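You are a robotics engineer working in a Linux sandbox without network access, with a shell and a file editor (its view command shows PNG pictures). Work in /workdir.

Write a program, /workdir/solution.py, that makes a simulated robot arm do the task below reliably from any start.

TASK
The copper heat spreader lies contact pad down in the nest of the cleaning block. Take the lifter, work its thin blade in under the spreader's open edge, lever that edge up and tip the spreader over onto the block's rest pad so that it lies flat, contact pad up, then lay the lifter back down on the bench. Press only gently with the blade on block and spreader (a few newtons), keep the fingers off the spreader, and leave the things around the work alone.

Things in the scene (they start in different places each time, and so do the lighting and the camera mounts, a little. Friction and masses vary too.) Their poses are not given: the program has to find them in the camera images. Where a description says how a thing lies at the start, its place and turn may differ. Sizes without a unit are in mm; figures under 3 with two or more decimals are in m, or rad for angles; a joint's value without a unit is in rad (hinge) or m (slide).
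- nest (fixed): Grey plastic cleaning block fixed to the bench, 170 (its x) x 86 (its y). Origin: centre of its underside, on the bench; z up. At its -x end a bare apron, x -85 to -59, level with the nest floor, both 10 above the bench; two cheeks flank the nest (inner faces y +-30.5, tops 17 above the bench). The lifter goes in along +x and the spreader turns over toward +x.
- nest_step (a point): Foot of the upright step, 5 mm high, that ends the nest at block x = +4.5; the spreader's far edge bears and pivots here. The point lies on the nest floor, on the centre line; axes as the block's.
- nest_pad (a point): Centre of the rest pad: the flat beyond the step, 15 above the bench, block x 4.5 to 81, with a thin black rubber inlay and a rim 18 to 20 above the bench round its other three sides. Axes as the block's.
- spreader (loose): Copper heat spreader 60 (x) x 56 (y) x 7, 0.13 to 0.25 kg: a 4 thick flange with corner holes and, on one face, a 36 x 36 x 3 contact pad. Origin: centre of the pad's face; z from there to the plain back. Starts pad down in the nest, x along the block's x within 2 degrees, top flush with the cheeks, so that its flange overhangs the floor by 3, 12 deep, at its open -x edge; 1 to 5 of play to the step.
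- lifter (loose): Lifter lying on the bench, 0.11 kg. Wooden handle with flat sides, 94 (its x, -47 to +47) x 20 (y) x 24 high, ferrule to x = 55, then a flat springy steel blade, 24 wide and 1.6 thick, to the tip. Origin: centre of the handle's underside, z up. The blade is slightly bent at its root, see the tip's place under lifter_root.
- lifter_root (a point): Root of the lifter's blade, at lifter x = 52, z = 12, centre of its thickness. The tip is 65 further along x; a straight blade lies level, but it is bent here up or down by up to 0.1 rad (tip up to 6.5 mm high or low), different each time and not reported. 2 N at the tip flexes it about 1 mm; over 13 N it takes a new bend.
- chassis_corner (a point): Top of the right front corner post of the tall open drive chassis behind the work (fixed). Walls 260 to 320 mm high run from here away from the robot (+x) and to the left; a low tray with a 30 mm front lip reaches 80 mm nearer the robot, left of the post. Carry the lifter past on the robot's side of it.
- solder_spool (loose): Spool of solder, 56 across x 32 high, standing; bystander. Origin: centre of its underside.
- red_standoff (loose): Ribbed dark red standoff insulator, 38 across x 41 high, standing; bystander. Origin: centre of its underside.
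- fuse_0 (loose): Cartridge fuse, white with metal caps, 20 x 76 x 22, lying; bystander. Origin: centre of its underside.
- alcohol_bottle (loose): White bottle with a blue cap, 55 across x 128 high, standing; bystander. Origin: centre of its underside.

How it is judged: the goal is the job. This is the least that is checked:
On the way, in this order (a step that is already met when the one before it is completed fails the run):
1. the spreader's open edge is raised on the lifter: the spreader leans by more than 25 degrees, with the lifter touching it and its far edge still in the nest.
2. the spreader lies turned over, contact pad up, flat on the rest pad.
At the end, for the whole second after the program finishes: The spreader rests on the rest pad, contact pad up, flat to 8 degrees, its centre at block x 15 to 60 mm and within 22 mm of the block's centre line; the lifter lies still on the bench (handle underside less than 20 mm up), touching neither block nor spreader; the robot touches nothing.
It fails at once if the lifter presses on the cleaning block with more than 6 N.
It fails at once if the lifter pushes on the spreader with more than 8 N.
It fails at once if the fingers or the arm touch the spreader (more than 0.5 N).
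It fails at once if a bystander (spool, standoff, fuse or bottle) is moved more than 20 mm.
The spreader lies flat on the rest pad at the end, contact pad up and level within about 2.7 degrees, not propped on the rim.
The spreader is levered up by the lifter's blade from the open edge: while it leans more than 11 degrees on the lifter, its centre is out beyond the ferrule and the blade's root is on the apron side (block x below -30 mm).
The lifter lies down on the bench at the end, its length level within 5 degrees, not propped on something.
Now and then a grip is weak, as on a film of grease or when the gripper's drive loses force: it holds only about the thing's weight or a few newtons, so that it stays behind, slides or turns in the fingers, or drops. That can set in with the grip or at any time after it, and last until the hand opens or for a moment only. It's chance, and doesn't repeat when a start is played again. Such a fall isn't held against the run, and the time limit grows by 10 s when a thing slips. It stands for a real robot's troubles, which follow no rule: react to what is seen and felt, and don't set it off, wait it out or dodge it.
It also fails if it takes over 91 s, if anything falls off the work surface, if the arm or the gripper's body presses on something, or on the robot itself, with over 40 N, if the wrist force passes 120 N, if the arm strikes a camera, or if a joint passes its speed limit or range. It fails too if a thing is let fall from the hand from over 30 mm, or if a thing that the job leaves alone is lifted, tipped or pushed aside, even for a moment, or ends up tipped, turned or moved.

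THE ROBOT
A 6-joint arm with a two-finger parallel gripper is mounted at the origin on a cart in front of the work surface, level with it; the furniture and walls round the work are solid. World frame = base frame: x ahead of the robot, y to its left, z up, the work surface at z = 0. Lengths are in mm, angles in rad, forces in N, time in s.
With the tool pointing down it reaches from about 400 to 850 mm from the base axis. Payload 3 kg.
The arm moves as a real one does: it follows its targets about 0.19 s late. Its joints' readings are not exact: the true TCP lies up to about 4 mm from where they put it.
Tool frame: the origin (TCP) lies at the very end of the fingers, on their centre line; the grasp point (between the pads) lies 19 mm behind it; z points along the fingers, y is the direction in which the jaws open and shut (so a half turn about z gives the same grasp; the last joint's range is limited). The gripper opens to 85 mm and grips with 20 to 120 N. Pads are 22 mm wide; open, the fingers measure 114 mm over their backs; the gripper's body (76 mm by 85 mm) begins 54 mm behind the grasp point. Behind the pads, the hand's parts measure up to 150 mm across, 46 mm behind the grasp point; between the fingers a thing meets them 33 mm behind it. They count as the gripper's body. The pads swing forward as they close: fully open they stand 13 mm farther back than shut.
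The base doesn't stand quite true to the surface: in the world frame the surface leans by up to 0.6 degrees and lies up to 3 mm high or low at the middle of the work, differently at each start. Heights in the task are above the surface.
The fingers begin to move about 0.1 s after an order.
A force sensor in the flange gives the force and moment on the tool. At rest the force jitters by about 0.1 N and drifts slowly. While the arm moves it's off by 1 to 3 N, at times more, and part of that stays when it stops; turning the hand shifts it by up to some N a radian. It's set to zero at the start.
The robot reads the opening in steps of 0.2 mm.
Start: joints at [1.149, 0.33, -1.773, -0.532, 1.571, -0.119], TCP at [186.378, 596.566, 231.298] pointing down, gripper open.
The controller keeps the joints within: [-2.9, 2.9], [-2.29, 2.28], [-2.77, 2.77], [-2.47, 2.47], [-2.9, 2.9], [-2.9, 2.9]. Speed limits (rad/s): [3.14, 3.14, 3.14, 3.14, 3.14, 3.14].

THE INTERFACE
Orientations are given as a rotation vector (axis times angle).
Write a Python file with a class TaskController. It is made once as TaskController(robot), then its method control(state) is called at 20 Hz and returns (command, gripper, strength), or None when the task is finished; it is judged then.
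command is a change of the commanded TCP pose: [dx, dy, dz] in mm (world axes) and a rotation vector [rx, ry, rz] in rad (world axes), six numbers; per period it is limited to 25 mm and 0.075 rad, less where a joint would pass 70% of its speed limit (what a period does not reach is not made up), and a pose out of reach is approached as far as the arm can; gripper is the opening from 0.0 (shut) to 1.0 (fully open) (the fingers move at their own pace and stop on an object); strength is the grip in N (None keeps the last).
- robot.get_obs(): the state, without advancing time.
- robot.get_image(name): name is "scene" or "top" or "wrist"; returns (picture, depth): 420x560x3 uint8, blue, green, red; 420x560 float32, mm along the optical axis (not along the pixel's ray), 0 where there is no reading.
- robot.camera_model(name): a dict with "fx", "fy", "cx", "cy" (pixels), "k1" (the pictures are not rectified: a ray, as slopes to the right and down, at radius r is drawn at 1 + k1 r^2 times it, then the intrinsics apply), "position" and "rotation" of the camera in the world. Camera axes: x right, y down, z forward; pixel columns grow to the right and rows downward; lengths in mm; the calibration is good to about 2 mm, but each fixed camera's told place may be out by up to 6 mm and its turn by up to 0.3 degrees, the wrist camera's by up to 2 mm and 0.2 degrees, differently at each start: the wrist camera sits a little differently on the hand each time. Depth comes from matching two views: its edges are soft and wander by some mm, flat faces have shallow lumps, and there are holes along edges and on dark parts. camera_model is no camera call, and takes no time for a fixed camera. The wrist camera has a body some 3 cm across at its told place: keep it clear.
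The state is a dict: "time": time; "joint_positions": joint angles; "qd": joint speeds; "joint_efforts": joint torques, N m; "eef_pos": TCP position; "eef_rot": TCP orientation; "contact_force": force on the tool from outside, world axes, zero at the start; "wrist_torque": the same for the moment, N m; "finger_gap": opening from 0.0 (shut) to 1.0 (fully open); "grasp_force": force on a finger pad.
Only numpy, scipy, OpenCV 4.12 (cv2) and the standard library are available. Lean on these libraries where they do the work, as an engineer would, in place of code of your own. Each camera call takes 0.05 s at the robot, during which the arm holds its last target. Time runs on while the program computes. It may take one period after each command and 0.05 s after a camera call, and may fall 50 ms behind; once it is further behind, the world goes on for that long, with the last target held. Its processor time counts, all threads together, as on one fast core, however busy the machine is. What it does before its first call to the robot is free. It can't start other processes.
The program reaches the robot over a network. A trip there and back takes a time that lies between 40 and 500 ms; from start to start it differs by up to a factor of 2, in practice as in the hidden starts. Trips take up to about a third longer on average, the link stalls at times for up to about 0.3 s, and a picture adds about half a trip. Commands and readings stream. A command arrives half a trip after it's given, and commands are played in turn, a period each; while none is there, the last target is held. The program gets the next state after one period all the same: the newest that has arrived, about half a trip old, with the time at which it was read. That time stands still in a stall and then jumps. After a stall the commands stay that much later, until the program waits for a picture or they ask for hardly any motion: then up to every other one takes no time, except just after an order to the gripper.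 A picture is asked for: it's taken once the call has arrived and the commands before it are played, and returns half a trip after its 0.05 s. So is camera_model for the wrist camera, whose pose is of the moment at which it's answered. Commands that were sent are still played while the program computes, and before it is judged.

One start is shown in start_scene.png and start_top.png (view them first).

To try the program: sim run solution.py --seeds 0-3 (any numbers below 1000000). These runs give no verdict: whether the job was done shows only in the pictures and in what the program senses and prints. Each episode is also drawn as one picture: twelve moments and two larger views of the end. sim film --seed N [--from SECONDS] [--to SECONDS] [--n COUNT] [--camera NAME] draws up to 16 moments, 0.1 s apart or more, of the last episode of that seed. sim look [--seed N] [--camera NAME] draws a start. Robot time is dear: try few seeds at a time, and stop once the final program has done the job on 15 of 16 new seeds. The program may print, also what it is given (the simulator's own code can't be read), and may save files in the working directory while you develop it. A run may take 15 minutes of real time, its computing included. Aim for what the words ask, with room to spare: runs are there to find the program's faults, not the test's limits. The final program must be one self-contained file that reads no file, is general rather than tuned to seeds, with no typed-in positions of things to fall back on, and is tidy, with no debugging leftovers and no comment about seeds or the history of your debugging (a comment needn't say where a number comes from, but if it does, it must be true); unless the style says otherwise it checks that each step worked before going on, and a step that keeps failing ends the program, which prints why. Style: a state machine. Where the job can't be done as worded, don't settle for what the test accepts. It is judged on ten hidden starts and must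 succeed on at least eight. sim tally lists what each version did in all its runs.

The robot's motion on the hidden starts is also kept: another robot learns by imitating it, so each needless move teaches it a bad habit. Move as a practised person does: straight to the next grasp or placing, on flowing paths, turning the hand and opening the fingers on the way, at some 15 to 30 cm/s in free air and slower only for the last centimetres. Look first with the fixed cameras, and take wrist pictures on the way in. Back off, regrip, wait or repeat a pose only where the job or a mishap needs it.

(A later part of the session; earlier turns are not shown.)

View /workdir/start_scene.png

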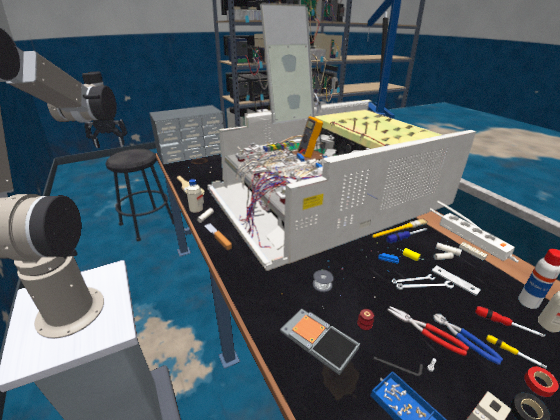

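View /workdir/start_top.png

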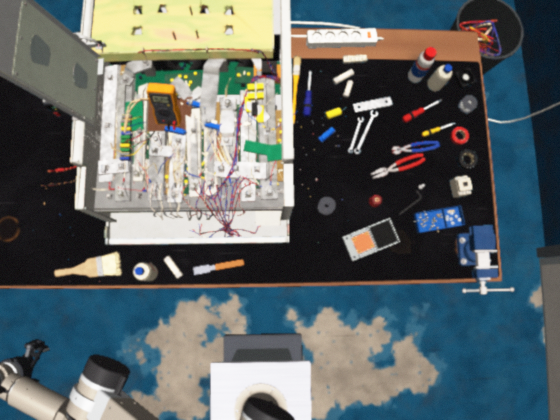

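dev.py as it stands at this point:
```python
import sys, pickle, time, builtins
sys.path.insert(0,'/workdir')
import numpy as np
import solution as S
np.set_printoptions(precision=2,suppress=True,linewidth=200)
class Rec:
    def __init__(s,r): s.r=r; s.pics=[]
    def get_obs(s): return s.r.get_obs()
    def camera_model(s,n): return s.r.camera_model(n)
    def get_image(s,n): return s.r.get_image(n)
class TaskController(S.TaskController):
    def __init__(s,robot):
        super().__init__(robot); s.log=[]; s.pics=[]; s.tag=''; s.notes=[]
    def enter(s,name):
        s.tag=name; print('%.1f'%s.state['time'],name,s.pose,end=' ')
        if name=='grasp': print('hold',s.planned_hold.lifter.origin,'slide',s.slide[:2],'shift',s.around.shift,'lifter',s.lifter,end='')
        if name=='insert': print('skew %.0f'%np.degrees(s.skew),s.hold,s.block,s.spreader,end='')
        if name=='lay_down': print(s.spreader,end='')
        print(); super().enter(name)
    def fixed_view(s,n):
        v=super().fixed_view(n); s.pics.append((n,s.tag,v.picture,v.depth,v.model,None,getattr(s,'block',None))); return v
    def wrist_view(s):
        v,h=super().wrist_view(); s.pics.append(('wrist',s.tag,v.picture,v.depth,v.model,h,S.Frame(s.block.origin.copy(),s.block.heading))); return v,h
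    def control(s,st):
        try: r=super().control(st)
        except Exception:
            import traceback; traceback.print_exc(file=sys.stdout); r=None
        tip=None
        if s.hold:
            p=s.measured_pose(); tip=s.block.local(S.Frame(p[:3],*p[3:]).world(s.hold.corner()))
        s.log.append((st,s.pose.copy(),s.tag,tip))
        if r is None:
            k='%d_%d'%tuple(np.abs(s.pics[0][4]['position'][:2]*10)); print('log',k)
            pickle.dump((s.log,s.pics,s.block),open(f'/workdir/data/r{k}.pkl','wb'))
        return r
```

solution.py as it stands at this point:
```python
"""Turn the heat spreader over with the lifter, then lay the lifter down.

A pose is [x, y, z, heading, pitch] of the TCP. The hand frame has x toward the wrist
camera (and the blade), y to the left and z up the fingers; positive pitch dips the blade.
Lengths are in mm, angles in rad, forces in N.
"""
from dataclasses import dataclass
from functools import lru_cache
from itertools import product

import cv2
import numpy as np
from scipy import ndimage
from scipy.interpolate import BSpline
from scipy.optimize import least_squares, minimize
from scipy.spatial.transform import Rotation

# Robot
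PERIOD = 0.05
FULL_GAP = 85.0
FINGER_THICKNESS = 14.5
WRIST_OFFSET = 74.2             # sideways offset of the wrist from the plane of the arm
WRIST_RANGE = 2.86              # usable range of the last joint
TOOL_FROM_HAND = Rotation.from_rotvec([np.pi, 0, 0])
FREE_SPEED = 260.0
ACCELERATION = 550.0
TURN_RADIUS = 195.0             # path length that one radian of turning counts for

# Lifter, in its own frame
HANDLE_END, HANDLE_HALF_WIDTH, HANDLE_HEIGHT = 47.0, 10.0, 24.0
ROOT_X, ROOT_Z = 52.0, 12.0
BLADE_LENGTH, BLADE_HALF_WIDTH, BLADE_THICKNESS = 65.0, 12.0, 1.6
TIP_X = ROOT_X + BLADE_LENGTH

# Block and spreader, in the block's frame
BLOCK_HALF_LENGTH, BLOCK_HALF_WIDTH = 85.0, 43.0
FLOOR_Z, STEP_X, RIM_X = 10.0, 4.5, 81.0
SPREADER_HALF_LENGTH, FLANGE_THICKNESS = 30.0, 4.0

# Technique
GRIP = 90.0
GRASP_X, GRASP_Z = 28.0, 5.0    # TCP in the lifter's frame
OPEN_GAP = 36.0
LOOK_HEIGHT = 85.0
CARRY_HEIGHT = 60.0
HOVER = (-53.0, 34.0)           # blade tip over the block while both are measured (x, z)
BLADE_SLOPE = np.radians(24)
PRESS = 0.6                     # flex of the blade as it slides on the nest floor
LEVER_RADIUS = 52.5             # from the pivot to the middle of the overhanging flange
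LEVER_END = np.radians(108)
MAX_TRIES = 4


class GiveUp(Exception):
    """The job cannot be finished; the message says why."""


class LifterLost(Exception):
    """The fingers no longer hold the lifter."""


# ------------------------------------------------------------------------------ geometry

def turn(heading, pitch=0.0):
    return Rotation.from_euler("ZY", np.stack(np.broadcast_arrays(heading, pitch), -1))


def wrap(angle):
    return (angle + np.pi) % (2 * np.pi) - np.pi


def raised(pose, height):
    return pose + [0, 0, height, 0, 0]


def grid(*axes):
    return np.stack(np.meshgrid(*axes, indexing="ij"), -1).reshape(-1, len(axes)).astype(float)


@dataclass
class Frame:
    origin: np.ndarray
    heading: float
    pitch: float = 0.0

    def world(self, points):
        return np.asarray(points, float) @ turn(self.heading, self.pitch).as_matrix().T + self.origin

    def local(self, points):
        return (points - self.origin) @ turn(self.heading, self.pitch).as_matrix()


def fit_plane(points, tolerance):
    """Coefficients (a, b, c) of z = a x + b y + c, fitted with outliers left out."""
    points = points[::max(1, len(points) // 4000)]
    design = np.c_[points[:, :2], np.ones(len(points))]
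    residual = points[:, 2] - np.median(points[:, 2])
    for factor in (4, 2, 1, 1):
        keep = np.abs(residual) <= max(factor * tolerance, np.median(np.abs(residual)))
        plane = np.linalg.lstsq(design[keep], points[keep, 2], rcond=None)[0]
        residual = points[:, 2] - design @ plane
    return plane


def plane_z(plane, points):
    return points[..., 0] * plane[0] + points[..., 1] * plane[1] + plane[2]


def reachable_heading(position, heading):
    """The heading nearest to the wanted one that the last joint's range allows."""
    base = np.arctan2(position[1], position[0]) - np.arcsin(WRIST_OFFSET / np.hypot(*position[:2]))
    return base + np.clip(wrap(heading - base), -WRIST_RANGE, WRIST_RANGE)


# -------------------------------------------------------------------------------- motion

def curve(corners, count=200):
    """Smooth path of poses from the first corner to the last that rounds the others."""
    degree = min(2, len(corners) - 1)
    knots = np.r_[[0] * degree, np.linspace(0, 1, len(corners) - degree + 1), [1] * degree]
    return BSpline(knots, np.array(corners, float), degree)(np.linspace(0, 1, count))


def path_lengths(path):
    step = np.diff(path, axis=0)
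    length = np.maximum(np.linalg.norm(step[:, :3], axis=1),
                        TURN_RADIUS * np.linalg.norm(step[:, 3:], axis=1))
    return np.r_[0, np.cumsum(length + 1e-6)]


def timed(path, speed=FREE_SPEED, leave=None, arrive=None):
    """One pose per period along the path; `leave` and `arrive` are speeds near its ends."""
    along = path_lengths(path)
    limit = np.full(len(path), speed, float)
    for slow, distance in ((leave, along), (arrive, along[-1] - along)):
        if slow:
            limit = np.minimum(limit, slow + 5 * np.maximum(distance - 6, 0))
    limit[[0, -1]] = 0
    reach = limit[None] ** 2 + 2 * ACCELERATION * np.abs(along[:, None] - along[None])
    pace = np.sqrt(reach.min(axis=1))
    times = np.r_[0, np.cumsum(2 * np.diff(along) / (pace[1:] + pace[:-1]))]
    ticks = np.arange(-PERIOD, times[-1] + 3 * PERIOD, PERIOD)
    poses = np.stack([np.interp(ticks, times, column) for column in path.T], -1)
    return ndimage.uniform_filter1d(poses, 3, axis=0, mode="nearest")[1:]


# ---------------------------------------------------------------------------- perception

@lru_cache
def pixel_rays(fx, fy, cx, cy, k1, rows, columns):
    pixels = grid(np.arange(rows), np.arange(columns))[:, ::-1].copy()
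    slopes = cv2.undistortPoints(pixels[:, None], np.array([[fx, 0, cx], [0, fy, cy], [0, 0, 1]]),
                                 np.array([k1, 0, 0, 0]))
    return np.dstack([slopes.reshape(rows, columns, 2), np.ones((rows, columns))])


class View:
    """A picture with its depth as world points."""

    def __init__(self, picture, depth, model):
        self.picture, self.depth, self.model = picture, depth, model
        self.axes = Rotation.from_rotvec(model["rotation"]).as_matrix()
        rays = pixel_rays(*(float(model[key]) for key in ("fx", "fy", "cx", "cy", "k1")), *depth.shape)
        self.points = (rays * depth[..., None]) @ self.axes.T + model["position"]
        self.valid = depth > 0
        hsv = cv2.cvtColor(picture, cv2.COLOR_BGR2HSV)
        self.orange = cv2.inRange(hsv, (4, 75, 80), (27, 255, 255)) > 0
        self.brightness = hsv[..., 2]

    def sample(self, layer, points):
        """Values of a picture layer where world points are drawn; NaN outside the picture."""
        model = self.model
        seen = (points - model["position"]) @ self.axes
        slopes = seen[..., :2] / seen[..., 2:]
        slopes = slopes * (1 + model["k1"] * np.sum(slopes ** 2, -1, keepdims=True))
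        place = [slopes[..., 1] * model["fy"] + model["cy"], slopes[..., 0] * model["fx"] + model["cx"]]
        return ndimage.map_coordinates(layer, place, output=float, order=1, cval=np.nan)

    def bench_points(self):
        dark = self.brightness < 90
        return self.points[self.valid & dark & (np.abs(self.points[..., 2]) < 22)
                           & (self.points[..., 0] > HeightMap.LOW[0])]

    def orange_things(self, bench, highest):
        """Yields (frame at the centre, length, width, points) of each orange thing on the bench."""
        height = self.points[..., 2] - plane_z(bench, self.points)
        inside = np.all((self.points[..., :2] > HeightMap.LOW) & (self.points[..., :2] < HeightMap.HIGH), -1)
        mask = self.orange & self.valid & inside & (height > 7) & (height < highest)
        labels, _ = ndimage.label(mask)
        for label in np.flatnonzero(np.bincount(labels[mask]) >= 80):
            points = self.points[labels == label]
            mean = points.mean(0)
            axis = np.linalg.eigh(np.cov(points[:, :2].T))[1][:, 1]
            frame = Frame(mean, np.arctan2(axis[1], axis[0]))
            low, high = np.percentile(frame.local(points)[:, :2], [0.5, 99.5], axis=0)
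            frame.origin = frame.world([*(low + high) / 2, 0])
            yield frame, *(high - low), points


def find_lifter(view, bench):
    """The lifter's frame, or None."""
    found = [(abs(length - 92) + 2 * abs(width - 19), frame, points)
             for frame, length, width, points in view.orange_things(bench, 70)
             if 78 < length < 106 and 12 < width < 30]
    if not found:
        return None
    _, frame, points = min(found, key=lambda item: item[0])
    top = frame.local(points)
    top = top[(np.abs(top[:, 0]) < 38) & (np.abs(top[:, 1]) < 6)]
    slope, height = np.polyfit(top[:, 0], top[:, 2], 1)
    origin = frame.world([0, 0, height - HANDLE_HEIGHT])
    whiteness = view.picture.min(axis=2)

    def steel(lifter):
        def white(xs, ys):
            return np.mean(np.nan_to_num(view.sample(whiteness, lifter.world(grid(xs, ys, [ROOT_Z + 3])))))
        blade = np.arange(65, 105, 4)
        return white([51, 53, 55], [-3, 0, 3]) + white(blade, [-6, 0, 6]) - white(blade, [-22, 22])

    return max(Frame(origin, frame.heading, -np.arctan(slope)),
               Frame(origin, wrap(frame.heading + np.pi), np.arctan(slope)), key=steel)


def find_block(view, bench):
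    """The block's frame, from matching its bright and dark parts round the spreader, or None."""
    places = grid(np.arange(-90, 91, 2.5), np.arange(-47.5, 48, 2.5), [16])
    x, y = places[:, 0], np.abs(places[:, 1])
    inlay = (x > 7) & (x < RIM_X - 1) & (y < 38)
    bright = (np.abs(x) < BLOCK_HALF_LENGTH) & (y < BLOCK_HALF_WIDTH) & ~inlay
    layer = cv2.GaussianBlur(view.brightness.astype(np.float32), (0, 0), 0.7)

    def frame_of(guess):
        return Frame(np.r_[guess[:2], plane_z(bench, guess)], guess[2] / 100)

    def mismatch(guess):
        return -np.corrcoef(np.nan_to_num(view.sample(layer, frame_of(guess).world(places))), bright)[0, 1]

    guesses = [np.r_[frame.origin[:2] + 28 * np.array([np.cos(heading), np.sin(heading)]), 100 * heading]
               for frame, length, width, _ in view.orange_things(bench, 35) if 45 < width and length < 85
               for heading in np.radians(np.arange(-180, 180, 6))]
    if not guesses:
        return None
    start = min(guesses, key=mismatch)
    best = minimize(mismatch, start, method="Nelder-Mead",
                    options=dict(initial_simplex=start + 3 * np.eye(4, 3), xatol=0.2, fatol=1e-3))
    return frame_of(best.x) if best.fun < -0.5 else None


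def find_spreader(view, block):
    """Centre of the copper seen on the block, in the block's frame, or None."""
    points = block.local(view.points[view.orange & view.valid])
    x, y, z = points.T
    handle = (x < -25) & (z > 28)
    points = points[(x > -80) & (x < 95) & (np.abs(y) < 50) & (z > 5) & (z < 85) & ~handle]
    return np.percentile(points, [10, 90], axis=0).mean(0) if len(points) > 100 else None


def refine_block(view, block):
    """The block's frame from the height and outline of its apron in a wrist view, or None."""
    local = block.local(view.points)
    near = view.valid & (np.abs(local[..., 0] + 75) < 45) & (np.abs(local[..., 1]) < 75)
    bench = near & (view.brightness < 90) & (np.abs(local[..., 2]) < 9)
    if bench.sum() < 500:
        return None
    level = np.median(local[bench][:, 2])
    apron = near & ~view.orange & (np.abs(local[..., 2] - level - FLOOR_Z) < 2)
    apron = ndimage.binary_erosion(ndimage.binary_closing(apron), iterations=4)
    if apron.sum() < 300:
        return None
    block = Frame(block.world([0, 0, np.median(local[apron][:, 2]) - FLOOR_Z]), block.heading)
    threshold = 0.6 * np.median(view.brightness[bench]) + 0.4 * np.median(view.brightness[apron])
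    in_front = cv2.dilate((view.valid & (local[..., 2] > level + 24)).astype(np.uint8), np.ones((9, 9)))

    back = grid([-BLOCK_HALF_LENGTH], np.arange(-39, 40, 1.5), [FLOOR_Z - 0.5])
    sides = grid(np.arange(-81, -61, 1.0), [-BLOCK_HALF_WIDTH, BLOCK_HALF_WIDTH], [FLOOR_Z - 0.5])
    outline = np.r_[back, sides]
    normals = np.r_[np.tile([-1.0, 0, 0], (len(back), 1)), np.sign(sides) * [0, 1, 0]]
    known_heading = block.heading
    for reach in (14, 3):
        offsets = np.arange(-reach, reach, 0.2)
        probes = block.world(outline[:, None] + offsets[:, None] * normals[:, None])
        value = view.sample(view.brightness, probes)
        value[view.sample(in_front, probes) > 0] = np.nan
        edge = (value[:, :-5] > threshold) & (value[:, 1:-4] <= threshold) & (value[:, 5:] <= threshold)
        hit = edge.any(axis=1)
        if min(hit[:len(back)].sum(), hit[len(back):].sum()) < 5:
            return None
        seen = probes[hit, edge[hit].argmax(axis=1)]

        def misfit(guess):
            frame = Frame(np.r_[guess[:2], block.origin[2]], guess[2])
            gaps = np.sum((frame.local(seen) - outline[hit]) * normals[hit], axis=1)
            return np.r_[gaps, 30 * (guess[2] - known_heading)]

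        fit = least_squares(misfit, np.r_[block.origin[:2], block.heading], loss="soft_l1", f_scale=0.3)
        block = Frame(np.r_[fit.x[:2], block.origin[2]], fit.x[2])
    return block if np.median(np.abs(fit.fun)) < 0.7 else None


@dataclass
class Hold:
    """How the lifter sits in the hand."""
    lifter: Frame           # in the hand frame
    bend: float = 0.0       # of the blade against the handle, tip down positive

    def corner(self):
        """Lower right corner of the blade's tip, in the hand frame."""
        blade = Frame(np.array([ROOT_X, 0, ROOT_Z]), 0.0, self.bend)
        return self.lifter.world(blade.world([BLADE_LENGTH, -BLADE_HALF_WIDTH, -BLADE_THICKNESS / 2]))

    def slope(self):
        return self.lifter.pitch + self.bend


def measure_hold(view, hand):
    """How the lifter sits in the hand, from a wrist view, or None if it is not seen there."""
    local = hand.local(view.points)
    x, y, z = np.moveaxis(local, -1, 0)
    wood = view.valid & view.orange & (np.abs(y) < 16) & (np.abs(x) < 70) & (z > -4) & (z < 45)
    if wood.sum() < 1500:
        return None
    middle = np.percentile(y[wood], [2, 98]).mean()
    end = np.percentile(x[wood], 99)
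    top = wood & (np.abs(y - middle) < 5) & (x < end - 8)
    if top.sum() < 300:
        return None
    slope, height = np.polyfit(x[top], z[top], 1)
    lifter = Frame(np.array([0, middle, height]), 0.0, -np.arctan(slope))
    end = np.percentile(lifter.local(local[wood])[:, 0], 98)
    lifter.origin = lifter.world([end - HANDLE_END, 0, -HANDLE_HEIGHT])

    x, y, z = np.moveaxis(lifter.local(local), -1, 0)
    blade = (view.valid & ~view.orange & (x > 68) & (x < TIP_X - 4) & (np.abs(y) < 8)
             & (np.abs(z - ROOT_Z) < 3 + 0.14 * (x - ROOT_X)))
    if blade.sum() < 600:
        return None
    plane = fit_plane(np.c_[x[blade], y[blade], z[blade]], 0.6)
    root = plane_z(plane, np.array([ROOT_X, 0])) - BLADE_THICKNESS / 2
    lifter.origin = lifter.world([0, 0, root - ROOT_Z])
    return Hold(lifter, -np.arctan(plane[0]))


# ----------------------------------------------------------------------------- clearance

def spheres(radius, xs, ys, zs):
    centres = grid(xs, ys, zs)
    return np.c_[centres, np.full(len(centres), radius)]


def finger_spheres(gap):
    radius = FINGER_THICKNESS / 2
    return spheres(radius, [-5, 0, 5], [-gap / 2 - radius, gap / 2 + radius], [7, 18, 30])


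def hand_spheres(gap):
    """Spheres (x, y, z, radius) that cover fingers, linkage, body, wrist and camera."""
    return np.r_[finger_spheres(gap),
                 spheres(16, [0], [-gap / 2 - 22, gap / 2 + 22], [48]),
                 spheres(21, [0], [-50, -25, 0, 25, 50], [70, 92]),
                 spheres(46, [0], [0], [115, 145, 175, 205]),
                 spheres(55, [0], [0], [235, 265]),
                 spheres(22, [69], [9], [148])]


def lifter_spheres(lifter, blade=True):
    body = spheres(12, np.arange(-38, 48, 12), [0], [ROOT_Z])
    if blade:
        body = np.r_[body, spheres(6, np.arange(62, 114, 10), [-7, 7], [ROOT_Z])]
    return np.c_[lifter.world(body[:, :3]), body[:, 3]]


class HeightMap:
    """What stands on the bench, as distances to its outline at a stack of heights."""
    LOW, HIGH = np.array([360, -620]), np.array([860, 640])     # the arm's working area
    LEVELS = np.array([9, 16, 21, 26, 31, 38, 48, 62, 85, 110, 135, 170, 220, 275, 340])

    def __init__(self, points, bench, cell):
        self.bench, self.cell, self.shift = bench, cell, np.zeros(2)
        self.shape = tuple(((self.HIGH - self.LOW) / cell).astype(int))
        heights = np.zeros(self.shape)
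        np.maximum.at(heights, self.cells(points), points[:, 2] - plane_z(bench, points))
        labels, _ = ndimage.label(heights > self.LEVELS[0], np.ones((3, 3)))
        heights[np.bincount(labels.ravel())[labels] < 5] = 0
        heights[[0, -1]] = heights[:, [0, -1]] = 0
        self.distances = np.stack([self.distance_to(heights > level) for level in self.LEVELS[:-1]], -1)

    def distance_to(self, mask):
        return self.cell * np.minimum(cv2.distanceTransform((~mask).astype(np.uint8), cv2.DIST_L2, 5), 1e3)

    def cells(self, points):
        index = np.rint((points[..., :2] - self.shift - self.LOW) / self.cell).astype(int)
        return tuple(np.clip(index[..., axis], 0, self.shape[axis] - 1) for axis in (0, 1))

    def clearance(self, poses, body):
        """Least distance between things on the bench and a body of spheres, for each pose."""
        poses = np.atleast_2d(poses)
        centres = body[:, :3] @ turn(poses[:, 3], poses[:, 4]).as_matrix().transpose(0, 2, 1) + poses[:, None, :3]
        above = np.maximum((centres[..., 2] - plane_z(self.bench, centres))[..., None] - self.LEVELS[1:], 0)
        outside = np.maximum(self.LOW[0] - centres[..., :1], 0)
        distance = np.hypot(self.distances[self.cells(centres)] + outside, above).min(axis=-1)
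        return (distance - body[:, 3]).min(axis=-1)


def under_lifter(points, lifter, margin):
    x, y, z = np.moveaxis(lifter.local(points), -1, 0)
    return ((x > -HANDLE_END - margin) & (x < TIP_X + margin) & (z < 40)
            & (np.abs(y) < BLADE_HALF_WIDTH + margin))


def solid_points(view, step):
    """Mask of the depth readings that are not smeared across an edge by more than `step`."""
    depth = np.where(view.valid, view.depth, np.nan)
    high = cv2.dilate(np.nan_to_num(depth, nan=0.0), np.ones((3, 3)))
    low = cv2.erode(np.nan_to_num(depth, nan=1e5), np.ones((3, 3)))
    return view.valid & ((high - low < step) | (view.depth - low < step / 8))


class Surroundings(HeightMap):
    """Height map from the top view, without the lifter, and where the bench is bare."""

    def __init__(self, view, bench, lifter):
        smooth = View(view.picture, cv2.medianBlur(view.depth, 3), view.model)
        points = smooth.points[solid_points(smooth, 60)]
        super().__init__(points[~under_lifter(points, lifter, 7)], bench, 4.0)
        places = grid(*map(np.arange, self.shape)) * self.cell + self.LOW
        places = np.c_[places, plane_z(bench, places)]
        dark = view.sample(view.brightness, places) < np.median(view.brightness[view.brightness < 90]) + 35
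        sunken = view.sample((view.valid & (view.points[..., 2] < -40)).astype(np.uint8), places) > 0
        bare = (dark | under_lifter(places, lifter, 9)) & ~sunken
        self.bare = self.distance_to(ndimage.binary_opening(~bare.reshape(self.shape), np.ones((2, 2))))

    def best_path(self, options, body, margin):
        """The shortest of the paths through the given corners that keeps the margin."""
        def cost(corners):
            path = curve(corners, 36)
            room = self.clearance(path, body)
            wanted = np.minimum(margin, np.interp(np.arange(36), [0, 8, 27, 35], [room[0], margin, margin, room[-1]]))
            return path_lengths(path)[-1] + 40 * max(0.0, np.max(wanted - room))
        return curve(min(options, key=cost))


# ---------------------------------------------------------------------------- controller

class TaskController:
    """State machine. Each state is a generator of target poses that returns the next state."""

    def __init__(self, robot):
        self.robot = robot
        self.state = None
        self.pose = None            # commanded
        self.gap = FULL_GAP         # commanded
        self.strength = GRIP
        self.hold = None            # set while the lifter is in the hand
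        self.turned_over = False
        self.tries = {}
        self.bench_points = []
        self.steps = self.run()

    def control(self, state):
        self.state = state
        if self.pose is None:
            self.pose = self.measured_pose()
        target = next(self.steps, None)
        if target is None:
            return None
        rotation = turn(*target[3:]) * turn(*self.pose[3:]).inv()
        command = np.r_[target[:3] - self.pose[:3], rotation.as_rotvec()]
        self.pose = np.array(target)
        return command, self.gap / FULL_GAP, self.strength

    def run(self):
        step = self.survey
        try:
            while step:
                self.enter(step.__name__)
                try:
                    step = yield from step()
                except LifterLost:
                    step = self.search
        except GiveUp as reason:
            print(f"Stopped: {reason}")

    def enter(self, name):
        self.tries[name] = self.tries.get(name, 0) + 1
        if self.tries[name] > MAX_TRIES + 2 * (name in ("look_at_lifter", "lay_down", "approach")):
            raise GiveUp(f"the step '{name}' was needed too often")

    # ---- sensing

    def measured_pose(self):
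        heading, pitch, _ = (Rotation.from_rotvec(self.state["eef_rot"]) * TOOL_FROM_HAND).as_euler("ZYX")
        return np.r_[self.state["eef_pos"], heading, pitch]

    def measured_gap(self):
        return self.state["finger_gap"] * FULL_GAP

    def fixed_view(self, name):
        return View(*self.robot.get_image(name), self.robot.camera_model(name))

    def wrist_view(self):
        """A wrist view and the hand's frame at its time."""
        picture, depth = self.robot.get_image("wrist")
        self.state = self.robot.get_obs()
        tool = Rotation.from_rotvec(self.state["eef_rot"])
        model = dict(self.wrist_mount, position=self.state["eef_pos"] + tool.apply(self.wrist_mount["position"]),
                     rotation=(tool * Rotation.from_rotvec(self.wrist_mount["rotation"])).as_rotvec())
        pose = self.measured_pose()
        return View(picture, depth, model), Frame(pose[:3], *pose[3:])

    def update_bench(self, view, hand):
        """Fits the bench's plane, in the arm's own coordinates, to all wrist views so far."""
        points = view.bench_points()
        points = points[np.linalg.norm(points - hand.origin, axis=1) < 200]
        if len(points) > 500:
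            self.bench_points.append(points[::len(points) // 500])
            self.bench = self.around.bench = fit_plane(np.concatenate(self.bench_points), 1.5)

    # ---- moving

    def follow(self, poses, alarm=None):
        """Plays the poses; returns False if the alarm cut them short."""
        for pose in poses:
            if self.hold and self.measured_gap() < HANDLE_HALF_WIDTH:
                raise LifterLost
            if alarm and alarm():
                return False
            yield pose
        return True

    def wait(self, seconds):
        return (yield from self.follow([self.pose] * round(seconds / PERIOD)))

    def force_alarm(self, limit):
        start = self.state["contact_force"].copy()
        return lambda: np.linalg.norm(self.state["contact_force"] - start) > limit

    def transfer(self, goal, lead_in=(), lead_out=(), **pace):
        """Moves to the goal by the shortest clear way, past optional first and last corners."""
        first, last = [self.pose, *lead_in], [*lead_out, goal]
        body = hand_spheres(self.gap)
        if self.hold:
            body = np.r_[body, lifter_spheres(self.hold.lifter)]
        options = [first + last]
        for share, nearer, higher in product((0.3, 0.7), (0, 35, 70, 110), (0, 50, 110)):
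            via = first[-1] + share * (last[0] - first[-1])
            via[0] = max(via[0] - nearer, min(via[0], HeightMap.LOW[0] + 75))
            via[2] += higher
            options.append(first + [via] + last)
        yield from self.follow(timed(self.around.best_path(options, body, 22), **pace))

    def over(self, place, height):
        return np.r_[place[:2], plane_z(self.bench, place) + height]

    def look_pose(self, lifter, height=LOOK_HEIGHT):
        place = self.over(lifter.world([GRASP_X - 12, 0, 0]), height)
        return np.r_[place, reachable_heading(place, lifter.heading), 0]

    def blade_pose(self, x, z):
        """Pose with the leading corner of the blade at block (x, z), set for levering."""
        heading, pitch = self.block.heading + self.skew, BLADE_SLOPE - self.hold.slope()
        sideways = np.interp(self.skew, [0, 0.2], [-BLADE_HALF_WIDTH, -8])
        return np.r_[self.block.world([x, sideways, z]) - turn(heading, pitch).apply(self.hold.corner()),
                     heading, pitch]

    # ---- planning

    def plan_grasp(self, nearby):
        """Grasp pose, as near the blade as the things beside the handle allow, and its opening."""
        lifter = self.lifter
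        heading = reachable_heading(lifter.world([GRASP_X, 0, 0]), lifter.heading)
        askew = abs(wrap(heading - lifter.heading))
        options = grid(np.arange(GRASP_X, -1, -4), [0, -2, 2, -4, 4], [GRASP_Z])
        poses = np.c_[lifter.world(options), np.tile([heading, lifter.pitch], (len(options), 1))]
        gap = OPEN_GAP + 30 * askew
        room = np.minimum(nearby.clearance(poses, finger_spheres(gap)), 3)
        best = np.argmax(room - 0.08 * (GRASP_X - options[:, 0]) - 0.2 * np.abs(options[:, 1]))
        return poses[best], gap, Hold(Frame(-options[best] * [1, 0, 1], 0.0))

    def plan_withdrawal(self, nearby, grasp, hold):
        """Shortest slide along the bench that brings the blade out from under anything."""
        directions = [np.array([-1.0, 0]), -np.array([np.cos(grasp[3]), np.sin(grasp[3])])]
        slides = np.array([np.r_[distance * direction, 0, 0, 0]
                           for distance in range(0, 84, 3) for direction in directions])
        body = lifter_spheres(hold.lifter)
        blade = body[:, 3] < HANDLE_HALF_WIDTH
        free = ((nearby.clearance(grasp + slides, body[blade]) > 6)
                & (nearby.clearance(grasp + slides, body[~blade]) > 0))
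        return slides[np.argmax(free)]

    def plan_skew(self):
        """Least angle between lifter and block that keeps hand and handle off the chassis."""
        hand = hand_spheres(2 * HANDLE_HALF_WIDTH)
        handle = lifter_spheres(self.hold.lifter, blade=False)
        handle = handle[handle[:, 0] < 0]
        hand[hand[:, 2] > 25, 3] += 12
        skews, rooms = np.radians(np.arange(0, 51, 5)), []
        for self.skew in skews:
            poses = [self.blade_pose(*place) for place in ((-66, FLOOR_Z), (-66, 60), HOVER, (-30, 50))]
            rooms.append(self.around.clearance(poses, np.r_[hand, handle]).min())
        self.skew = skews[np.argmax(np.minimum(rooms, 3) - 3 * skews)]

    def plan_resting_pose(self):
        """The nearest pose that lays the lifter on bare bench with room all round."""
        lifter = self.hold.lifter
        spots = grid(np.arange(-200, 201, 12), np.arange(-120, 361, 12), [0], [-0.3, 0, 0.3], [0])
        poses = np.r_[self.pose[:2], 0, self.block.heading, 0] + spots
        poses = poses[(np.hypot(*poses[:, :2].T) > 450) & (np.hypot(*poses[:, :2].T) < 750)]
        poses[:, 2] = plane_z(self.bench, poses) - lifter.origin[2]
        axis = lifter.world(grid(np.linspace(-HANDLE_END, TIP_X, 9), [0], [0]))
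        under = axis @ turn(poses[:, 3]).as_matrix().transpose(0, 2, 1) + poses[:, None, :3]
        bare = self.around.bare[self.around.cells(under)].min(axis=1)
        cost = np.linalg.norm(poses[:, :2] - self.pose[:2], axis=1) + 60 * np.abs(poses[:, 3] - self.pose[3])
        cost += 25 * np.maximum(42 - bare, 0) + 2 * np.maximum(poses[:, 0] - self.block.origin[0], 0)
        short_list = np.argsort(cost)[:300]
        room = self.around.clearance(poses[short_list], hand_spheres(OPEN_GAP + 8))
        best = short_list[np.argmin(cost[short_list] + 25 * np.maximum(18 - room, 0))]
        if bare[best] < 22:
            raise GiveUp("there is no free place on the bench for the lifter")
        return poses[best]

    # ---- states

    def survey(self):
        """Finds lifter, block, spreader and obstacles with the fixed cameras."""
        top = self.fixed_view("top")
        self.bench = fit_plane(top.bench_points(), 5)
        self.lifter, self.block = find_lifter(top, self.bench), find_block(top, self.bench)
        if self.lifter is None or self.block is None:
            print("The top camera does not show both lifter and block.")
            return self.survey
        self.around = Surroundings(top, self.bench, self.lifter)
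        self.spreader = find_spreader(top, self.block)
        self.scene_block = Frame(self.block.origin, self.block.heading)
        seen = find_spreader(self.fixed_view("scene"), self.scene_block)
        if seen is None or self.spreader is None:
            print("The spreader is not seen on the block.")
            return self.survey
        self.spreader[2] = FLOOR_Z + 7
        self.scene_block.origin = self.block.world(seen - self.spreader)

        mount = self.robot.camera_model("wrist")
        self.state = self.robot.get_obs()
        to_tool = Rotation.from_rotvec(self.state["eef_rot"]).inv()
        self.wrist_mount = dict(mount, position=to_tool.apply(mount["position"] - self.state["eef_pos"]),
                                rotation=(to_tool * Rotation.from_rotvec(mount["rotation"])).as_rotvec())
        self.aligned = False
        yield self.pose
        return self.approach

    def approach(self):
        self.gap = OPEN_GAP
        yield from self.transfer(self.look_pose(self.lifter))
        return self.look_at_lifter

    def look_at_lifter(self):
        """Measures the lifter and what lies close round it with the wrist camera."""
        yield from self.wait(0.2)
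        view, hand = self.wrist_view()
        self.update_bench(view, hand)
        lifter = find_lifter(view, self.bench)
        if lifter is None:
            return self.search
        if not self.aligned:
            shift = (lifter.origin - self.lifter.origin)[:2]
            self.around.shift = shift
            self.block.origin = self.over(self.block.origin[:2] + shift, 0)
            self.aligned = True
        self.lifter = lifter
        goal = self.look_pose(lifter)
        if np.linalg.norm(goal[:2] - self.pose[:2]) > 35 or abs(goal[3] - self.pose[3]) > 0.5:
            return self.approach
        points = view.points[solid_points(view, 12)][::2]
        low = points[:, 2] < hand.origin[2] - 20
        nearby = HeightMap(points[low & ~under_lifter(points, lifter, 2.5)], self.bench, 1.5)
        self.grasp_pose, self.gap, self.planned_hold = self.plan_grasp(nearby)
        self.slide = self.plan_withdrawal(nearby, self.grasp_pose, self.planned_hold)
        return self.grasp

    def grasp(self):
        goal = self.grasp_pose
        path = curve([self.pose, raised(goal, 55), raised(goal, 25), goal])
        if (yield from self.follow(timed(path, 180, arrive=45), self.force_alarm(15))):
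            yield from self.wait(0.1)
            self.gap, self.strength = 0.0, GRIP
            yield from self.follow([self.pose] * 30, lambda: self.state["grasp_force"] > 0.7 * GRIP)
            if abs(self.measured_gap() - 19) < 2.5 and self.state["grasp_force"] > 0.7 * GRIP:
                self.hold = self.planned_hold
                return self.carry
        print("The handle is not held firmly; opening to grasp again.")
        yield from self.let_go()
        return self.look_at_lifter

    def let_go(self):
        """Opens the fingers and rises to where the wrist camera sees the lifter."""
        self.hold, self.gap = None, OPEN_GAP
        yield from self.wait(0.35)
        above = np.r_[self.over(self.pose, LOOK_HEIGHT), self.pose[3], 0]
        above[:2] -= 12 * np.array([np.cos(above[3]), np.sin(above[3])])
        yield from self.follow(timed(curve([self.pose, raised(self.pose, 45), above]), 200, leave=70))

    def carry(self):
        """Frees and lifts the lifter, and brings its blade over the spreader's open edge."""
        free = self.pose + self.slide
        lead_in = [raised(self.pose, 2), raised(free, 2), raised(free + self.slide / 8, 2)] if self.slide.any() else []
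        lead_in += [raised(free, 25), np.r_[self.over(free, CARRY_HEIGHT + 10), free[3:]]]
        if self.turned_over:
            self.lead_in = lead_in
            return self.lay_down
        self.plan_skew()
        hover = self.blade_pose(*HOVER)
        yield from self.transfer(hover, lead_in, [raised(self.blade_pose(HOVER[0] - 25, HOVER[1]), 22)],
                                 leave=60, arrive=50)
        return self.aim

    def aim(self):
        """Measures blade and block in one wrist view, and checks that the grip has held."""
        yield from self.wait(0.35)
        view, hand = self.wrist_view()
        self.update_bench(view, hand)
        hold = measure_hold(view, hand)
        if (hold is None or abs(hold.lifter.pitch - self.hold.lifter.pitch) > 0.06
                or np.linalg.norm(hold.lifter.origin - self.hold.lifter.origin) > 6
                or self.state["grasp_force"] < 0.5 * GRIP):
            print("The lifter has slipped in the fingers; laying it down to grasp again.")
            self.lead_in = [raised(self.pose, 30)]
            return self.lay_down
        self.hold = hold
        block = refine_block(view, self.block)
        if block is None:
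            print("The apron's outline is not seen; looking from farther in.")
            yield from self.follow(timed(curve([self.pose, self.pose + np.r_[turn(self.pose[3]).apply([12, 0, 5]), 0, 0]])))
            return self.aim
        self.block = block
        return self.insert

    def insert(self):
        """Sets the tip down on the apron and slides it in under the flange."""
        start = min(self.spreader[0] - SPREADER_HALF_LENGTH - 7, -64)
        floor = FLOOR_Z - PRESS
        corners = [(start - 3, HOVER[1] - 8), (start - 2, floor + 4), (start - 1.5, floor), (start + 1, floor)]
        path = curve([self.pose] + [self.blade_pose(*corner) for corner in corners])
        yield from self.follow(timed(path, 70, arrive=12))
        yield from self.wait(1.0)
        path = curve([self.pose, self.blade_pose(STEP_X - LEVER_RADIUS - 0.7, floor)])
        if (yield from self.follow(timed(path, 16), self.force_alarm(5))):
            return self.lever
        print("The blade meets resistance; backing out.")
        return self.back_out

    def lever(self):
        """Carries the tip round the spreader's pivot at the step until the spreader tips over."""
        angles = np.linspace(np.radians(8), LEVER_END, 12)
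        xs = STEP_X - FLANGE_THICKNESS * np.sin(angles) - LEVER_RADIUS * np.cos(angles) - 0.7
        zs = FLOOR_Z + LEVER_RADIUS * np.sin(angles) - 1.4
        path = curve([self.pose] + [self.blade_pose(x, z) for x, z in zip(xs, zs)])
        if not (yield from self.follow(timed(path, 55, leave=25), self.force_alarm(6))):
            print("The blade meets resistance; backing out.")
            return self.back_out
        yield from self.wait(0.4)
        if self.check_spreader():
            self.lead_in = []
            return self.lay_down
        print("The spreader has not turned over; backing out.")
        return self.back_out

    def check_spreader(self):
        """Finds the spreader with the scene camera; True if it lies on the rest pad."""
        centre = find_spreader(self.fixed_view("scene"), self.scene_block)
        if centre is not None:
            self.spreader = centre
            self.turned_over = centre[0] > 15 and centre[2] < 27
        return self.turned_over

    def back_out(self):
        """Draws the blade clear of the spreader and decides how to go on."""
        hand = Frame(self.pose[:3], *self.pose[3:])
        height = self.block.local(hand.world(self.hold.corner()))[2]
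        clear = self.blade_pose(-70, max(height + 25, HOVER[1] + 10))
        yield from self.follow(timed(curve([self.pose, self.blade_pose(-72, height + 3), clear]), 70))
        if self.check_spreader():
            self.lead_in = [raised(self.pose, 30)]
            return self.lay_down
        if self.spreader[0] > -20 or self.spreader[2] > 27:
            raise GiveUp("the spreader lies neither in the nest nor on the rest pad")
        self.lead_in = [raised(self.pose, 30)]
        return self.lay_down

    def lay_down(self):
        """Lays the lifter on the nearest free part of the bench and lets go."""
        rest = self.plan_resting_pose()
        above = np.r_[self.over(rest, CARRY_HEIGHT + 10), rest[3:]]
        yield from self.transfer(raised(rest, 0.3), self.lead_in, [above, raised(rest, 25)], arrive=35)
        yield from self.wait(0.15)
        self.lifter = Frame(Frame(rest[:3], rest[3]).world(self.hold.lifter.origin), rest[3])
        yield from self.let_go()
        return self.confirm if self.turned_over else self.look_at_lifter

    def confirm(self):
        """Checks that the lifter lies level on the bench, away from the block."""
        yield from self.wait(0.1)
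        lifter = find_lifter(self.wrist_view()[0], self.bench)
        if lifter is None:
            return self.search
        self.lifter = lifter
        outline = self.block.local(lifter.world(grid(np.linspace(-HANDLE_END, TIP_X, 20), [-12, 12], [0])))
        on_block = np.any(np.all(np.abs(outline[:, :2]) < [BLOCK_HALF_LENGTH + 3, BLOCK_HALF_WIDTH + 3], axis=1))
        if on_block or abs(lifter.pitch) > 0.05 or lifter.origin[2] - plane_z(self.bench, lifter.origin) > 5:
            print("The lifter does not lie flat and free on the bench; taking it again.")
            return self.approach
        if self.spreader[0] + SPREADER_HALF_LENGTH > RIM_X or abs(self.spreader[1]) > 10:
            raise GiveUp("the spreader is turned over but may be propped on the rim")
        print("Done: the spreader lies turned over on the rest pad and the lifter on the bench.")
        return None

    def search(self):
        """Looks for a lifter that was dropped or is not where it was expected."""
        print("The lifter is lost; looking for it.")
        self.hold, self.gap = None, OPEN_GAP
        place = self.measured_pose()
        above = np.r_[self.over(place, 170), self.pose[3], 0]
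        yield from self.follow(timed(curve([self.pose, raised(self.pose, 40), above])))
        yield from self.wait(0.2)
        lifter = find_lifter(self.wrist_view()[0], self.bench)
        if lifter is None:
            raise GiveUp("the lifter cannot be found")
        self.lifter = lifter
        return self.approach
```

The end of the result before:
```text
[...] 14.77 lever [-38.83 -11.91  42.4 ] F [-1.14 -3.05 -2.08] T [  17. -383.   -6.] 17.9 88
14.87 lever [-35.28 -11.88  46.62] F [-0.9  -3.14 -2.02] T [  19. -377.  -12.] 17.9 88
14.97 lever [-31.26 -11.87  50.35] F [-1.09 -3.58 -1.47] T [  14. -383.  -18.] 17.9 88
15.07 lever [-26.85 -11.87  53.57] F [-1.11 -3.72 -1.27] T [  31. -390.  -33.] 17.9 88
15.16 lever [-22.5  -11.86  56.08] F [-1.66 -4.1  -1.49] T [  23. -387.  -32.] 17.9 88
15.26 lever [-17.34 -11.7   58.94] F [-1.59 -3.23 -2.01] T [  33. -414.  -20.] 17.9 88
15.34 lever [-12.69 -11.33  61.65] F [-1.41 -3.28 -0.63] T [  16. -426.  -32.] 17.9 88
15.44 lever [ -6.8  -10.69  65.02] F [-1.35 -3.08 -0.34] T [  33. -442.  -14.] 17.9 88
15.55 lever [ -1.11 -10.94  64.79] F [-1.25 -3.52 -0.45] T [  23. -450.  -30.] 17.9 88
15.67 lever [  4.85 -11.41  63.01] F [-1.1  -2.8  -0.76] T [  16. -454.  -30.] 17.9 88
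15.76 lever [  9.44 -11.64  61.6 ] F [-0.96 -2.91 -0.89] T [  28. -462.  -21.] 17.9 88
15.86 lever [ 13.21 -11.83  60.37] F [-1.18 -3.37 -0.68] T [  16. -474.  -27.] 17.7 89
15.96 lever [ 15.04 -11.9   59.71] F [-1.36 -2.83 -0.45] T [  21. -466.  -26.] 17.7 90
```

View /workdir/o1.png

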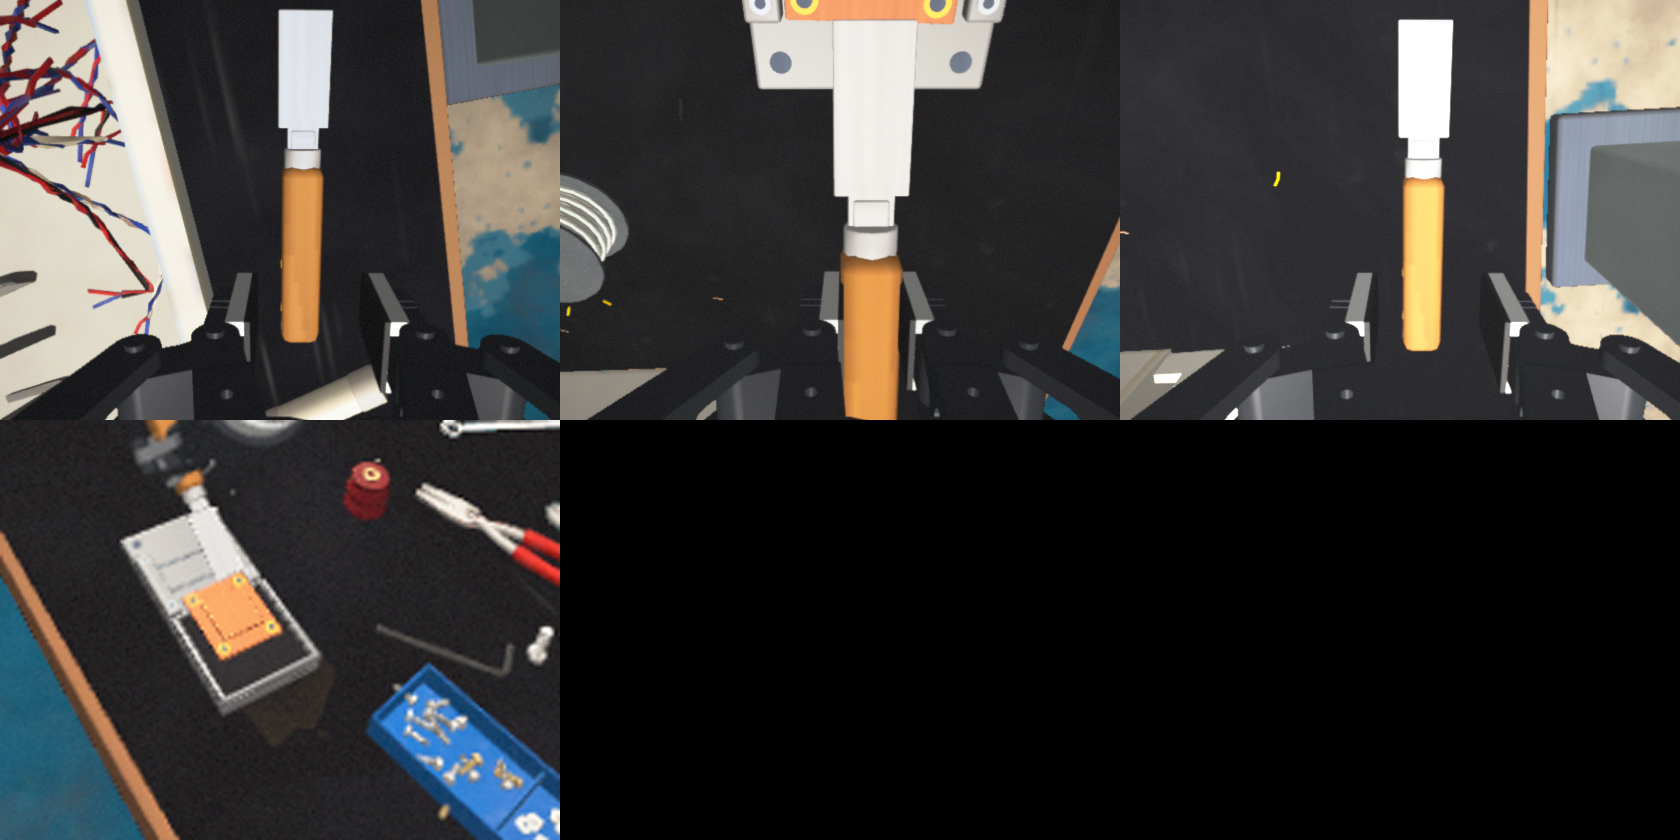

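```bash
cd /workdir; python3 - <<'E'
import re
s=open('solution.py').read()
def R(a,b,n=1):
    global s
    assert s.count(a)>=1,a
    s=s.replace(a,b)
R("A pose is [x, y, z, heading, pitch] of the TCP. The hand frame has x toward the wrist\ncamera","A pose is [x, y, z, heading, pitch, roll] of the TCP. The hand frame has x toward the wrist\ncamera")
R('''def turn(heading, pitch=0.0):
    return Rotation.from_euler("ZY", np.stack(np.broadcast_arrays(heading, pitch), -1))''','''def turn(heading, pitch=0.0, roll=0.0):
    return Rotation.from_euler("ZYX", np.stack(np.broadcast_arrays(heading, pitch, roll), -1))''')
R("return pose + [0, 0, height, 0, 0]","return pose + [0, 0, height, 0, 0, 0]")
R('''    pitch: float = 0.0

    def world''','''    pitch: float = 0.0
    roll: float = 0.0

    def axes(self):
        return turn(self.heading, self.pitch, self.roll).as_matrix()

    def world''')
R("@ turn(self.heading, self.pitch).as_matrix().T","@ self.axes().T")
R("@ turn(self.heading, self.pitch).as_matrix()","@ self.axes()")
R("turn(poses[:, 3], poses[:, 4])","turn(*poses[:, 3:].T)")
R("PERIOD = 0.05\n","PERIOD = 0.05\nSTART_POSE = np.array([186.378, 596.566, 231.298, 1.268, 0, 0])\n")
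R("self.pose = None            # commanded","self.pose = START_POSE      # commanded")
R('''        if self.pose is None:
            self.pose = self.measured_pose()
''','')
R('''        heading, pitch, _ = (Rotation.from_rotvec(self.state["eef_rot"]) * TOOL_FROM_HAND).as_euler("ZYX")
        return np.r_[self.state["eef_pos"], heading, pitch]''','''        hand = Rotation.from_rotvec(self.state["eef_rot"]) * TOOL_FROM_HAND
        return np.r_[self.state["eef_pos"], hand.as_euler("ZYX")]''')
R("reachable_heading(place, lifter.heading), 0]","reachable_heading(place, lifter.heading), 0, 0]")
R("np.tile([heading, lifter.pitch], (","np.tile([heading, lifter.pitch, 0], (")
R("distance * direction, 0, 0, 0]","distance * direction, 0, 0, 0, 0]")
R("[-0.3, 0, 0.3], [0])","[-0.3, 0, 0.3], [0], [0])")
R("self.block.heading, 0] + spots","self.block.heading, 0, 0] + spots")
R("self.pose[3], 0]","self.pose[3], 0, 0]")
R("apply([12, 0, 5]), 0, 0]","apply([12, 0, 5]), 0, 0, 0]")
a=s.index("    def blade_pose");b=s.index("    # ---- planning")
s=s[:a]+'''    def blade_pose(self, x, z):
        """Pose with the leading corner of the blade at block (x, z), set for levering.

        The blade's face slopes down along the block's x; the skew turns the lifter in that face.
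        """
        hand = turn(self.block.heading, self.slope) * turn(self.skew, -self.hold.slope())
        corner = self.block.world([x, -BLADE_HALF_WIDTH, z])
        return np.r_[corner - hand.apply(self.hold.corner()), hand.as_euler("ZYX")]

'''+s[b:]
a=s.index("    def plan_skew");b=s.index("    def plan_resting_pose")
s=s[:a]+'''    def plan_stance(self):
        """Least skew and slope of the blade that keep hand and handle off the chassis."""
        handle = lifter_spheres(self.hold.lifter, blade=False)
        body = np.r_[hand_spheres(2 * HANDLE_HALF_WIDTH), handle[handle[:, 0] < 0]]
        body[body[:, 2] < 20, 2] += 8       # these need less room below them than beside them
        stances = np.radians(grid(np.arange(0, 51, 5), BLADE_SLOPES))
        rooms = []
        for self.skew, self.slope in stances:
            poses = [self.blade_pose(x, z) for x, z in ((RUN_IN_X, FLOOR_Z), (RUN_IN_X, 60), (-30, 50))]
            rooms.append(self.around.clearance(poses, body).min())
        self.skew, self.slope = stances[np.argmax(np.minimum(rooms, 12) - stances @ [6, 20])]

'''+s[b:]
R("self.plan_skew()","self.plan_stance()")
R("BLADE_SLOPE = np.radians(24)\n","RUN_IN_X = -70.0                # where the tip comes down on the apron\nBLADE_SLOPES = (23, 27, 31)     # degrees\n")
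R("LEVER_RADIUS = 52.5 ","LEVER_RADIUS = 52.0 ")
R("HOVER = (-53.0, 34.0)","HOVER = (-57.0, 34.0)")
R('''                 spheres(16, [0], [-gap / 2 - 22, gap / 2 + 22], [48]),
                 spheres(21, [0], [-50, -25, 0, 25, 50], [70, 92]),
                 spheres(46, [0], [0], [115, 145, 175, 205]),''','''                 *(spheres(14, [0], [-y - spread * gap, y + spread * gap], [z])
                   for y, spread, z in ((21, 0.5, 45), (31, 0.38, 60), (40, 0.26, 76), (49, 0.14, 92))),
                 spheres(21, [0], [-15, 15], [58, 80]),
                 spheres(44, [0], [0], [110, 140, 170, 200]),''')
a=s.index("        start = min(self.spreader[0]");b=s.index("            return self.lever\n")
s=s[:a]+'''        start = min(self.spreader[0] - SPREADER_HALF_LENGTH - 9, RUN_IN_X)
        floor = FLOOR_Z - PRESS
        corners = [(start - 3, HOVER[1] - 8), (start - 3, floor + 5), (start - 2, floor), (start + 3, floor),
                   (start + 6, floor), (STEP_X - LEVER_RADIUS - 0.7, floor)]
        path = curve([self.pose] + [self.blade_pose(*corner) for corner in corners])
        height = self.block.local(path[:, :3])[:, 2]
        speed = np.interp(height - height[-1], [3, 15], [14, 70])
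        if (yield from self.follow(timed(path, speed), self.force_alarm(5))):
'''+s[b:]
R("timed(path, 55, leave=25)","timed(path, 42, leave=18)")
R("limit = np.full(len(path), speed, float)","limit = np.ones(len(path)) * speed")
open('solution.py','w').write(s)
s=open('off.py').read()
a=s.index("    c.hold=");b=s.index("    im=np.d")
s=s[:a]+'''    c.hold=Hold(Frame(np.array([-28.,0,-5]),0.));t3=time.time();c.plan_stance();t4=time.time()
    print(i,np.degrees([c.skew,c.slope]),t4-t3)
    body=np.r_[hand_spheres(20), lifter_spheres(c.hold.lifter, blade=False)];body=body[(body[:,0]<0)|(body[:,2]>20)|(body[:,3]<10)]
    if i>5:
        for sl in (23,31):
          for sk in range(0,51,10):
            c.skew=np.radians(sk);c.slope=np.radians(sl);P=[c.blade_pose(*p) for p in ((-70,10),(-70,60),HOVER)]
            r=np.array([c.around.clearance(P,b[None]).min() for b in body]);k=np.argsort(r);hi=[j for j in k if body[j,2]>25][0]
            print('  ',sl,sk,P[0],round(r[k[0]]),body[k[0]],round(r[hi]),body[hi])
'''+s[b:]
open('off.py','w').write(s)
s=open('dev.py').read()
s=s.replace("print('skew %.0f'%np.degrees(s.skew),s.hold,s.block,s.spreader,end='')","print('stance',np.degrees([s.skew,s.slope]),'hold',s.hold.lifter.origin,'%.3f bend %.3f'%(s.hold.lifter.pitch,s.hold.bend),'block',s.block.origin,'moved',s.block.origin-s.pics[-1][-1].origin,'%.1f'%np.degrees(s.block.heading-s.pics[-1][-1].heading),s.spreader,end='')").replace("'lifter',s.lifter,","'lifter',s.lifter.origin,'%.2f'%s.lifter.heading,").replace("s.pose,end=' ')","s.pose[:4],end=' ')")
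open('dev.py','w').write(s)
E
python3 off.py
```

```text
0 [ 0. 23.] 0.013398408889770508
1 [ 0. 23.] 0.016510725021362305
2 [ 0. 23.] 0.01616215705871582
3 [ 0. 23.] 0.01391744613647461
4 [ 0. 23.] 0.014481306076049805
5 [ 0. 23.] 0.013808965682983398
6 [35. 23.] 0.013328790664672852
   23 0 [587.53 -91.66  34.48  -1.58   0.4   -0.  ] -8 [-42.   0.   7.  12.] 1 [-5.   17.25 30.    7.25]
   23 10 [571.9  -90.8   34.77  -1.39   0.39   0.07] -2 [ 0. 31. 45. 14.] -2 [ 0. 31. 45. 14.]
   23 20 [556.36 -92.46  33.99  -1.21   0.38   0.14] 3 [ 0.  45.2 76.  14. ] 3 [ 0.  45.2 76.  14. ]
   23 30 [541.36 -96.57  32.17  -1.02   0.35   0.21] 8 [ 0.  51.8 92.  14. ] 8 [ 0.  51.8 92.  14. ]
   23 40 [ 527.38 -103.02   29.36   -0.84    0.3     0.27] 20 [-6.  0.  7. 12.] 25 [ 0.  51.8 92.  14. ]
   23 50 [ 514.83 -111.61   25.65   -0.67    0.25    0.31] 23 [ 5.   17.25  7.    7.25] 46 [ 0.  51.8 92.  14. ]
   31 0 [587.47 -96.53  45.94  -1.58   0.54   0.  ] -3 [-5.   17.25  7.    7.25] 9 [-5.   17.25 30.    7.25]
   31 10 [571.85 -95.72  46.31  -1.38   0.53   0.1 ] 9 [-5.   17.25  7.    7.25] 10 [ 0. 31. 45. 14.]
   31 20 [556.3  -97.24  45.29  -1.18   0.51   0.2 ] 12 [ 0.  38.6 60.  14. ] 12 [ 0.  38.6 60.  14. ]
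   31 30 [ 541.31 -101.06   42.89   -0.99    0.46    0.29] 23 [ 0.  38.6 60.  14. ] 23 [ 0.  38.6 60.  14. ]
   31 40 [ 527.33 -107.06   39.19   -0.81    0.41    0.37] 31 [ 5.   17.25  7.    7.25] 36 [ 0.  51.8 92.  14. ]
   31 50 [ 514.79 -115.05   34.3    -0.64    0.34    0.43] 35 [ 5.   17.25  7.    7.25] 52 [ 0.  51.8 92.  14. ]
7 [35. 23.] 0.013723611831665039
   23 0 [586.09 -92.4   42.08  -1.49   0.4    0.  ] -12 [ 0. 15. 58. 21.] -12 [ 0. 15. 58. 21.]
   23 10 [570.45 -92.98  42.36  -1.3    0.39   0.07] -10 [ 0.  38.6 60.  14. ] -10 [ 0.  38.6 60.  14. ]
   23 20 [555.12 -96.06  41.58  -1.11   0.38   0.14] -5 [ 0.  51.8 92.  14. ] -5 [ 0.  51.8 92.  14. ]
   23 30 [ 540.57 -101.53   39.76   -0.93    0.35    0.21] 6 [ 0.  51.8 92.  14. ] 6 [ 0.  51.8 92.  14. ]
   23 40 [ 527.24 -109.24   36.96   -0.75    0.3     0.27] 16 [ 5.   17.25  7.    7.25] 24 [ 0.  51.8 92.  14. ]
   23 50 [ 515.53 -118.95   33.25   -0.58    0.25    0.31] 19 [ 5.   17.25  7.    7.25] 41 [ 5.   17.25 30.    7.25]
   31 0 [586.48 -97.25  53.53  -1.49   0.54   0.  ] -7 [-5.   17.25  7.    7.25] -2 [ 0. 31. 45. 14.]
   31 10 [570.84 -97.88  53.91  -1.29   0.53   0.1 ] -5 [ 0. 31. 45. 14.] -5 [ 0. 31. 45. 14.]
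   31 20 [ 555.5  -100.83   52.88   -1.09    0.51    0.2 ] 6 [ 0.  38.6 60.  14. ] 6 [ 0.  38.6 60.  14. ]
   31 30 [ 540.93 -106.01   50.48   -0.9     0.46    0.29] 17 [ 0.  51.8 92.  14. ] 17 [ 0.  51.8 92.  14. ]
   31 40 [ 527.56 -113.26   46.78   -0.72    0.41    0.37] 26 [ 5.   17.25  7.    7.25] 32 [ 0.  51.8 92.  14. ]
   31 50 [ 515.8  -122.37   41.89   -0.54    0.34    0.43] 29 [ 5.   17.25  7.    7.25] 47 [ 0.  51.8 92.  14. ]
```

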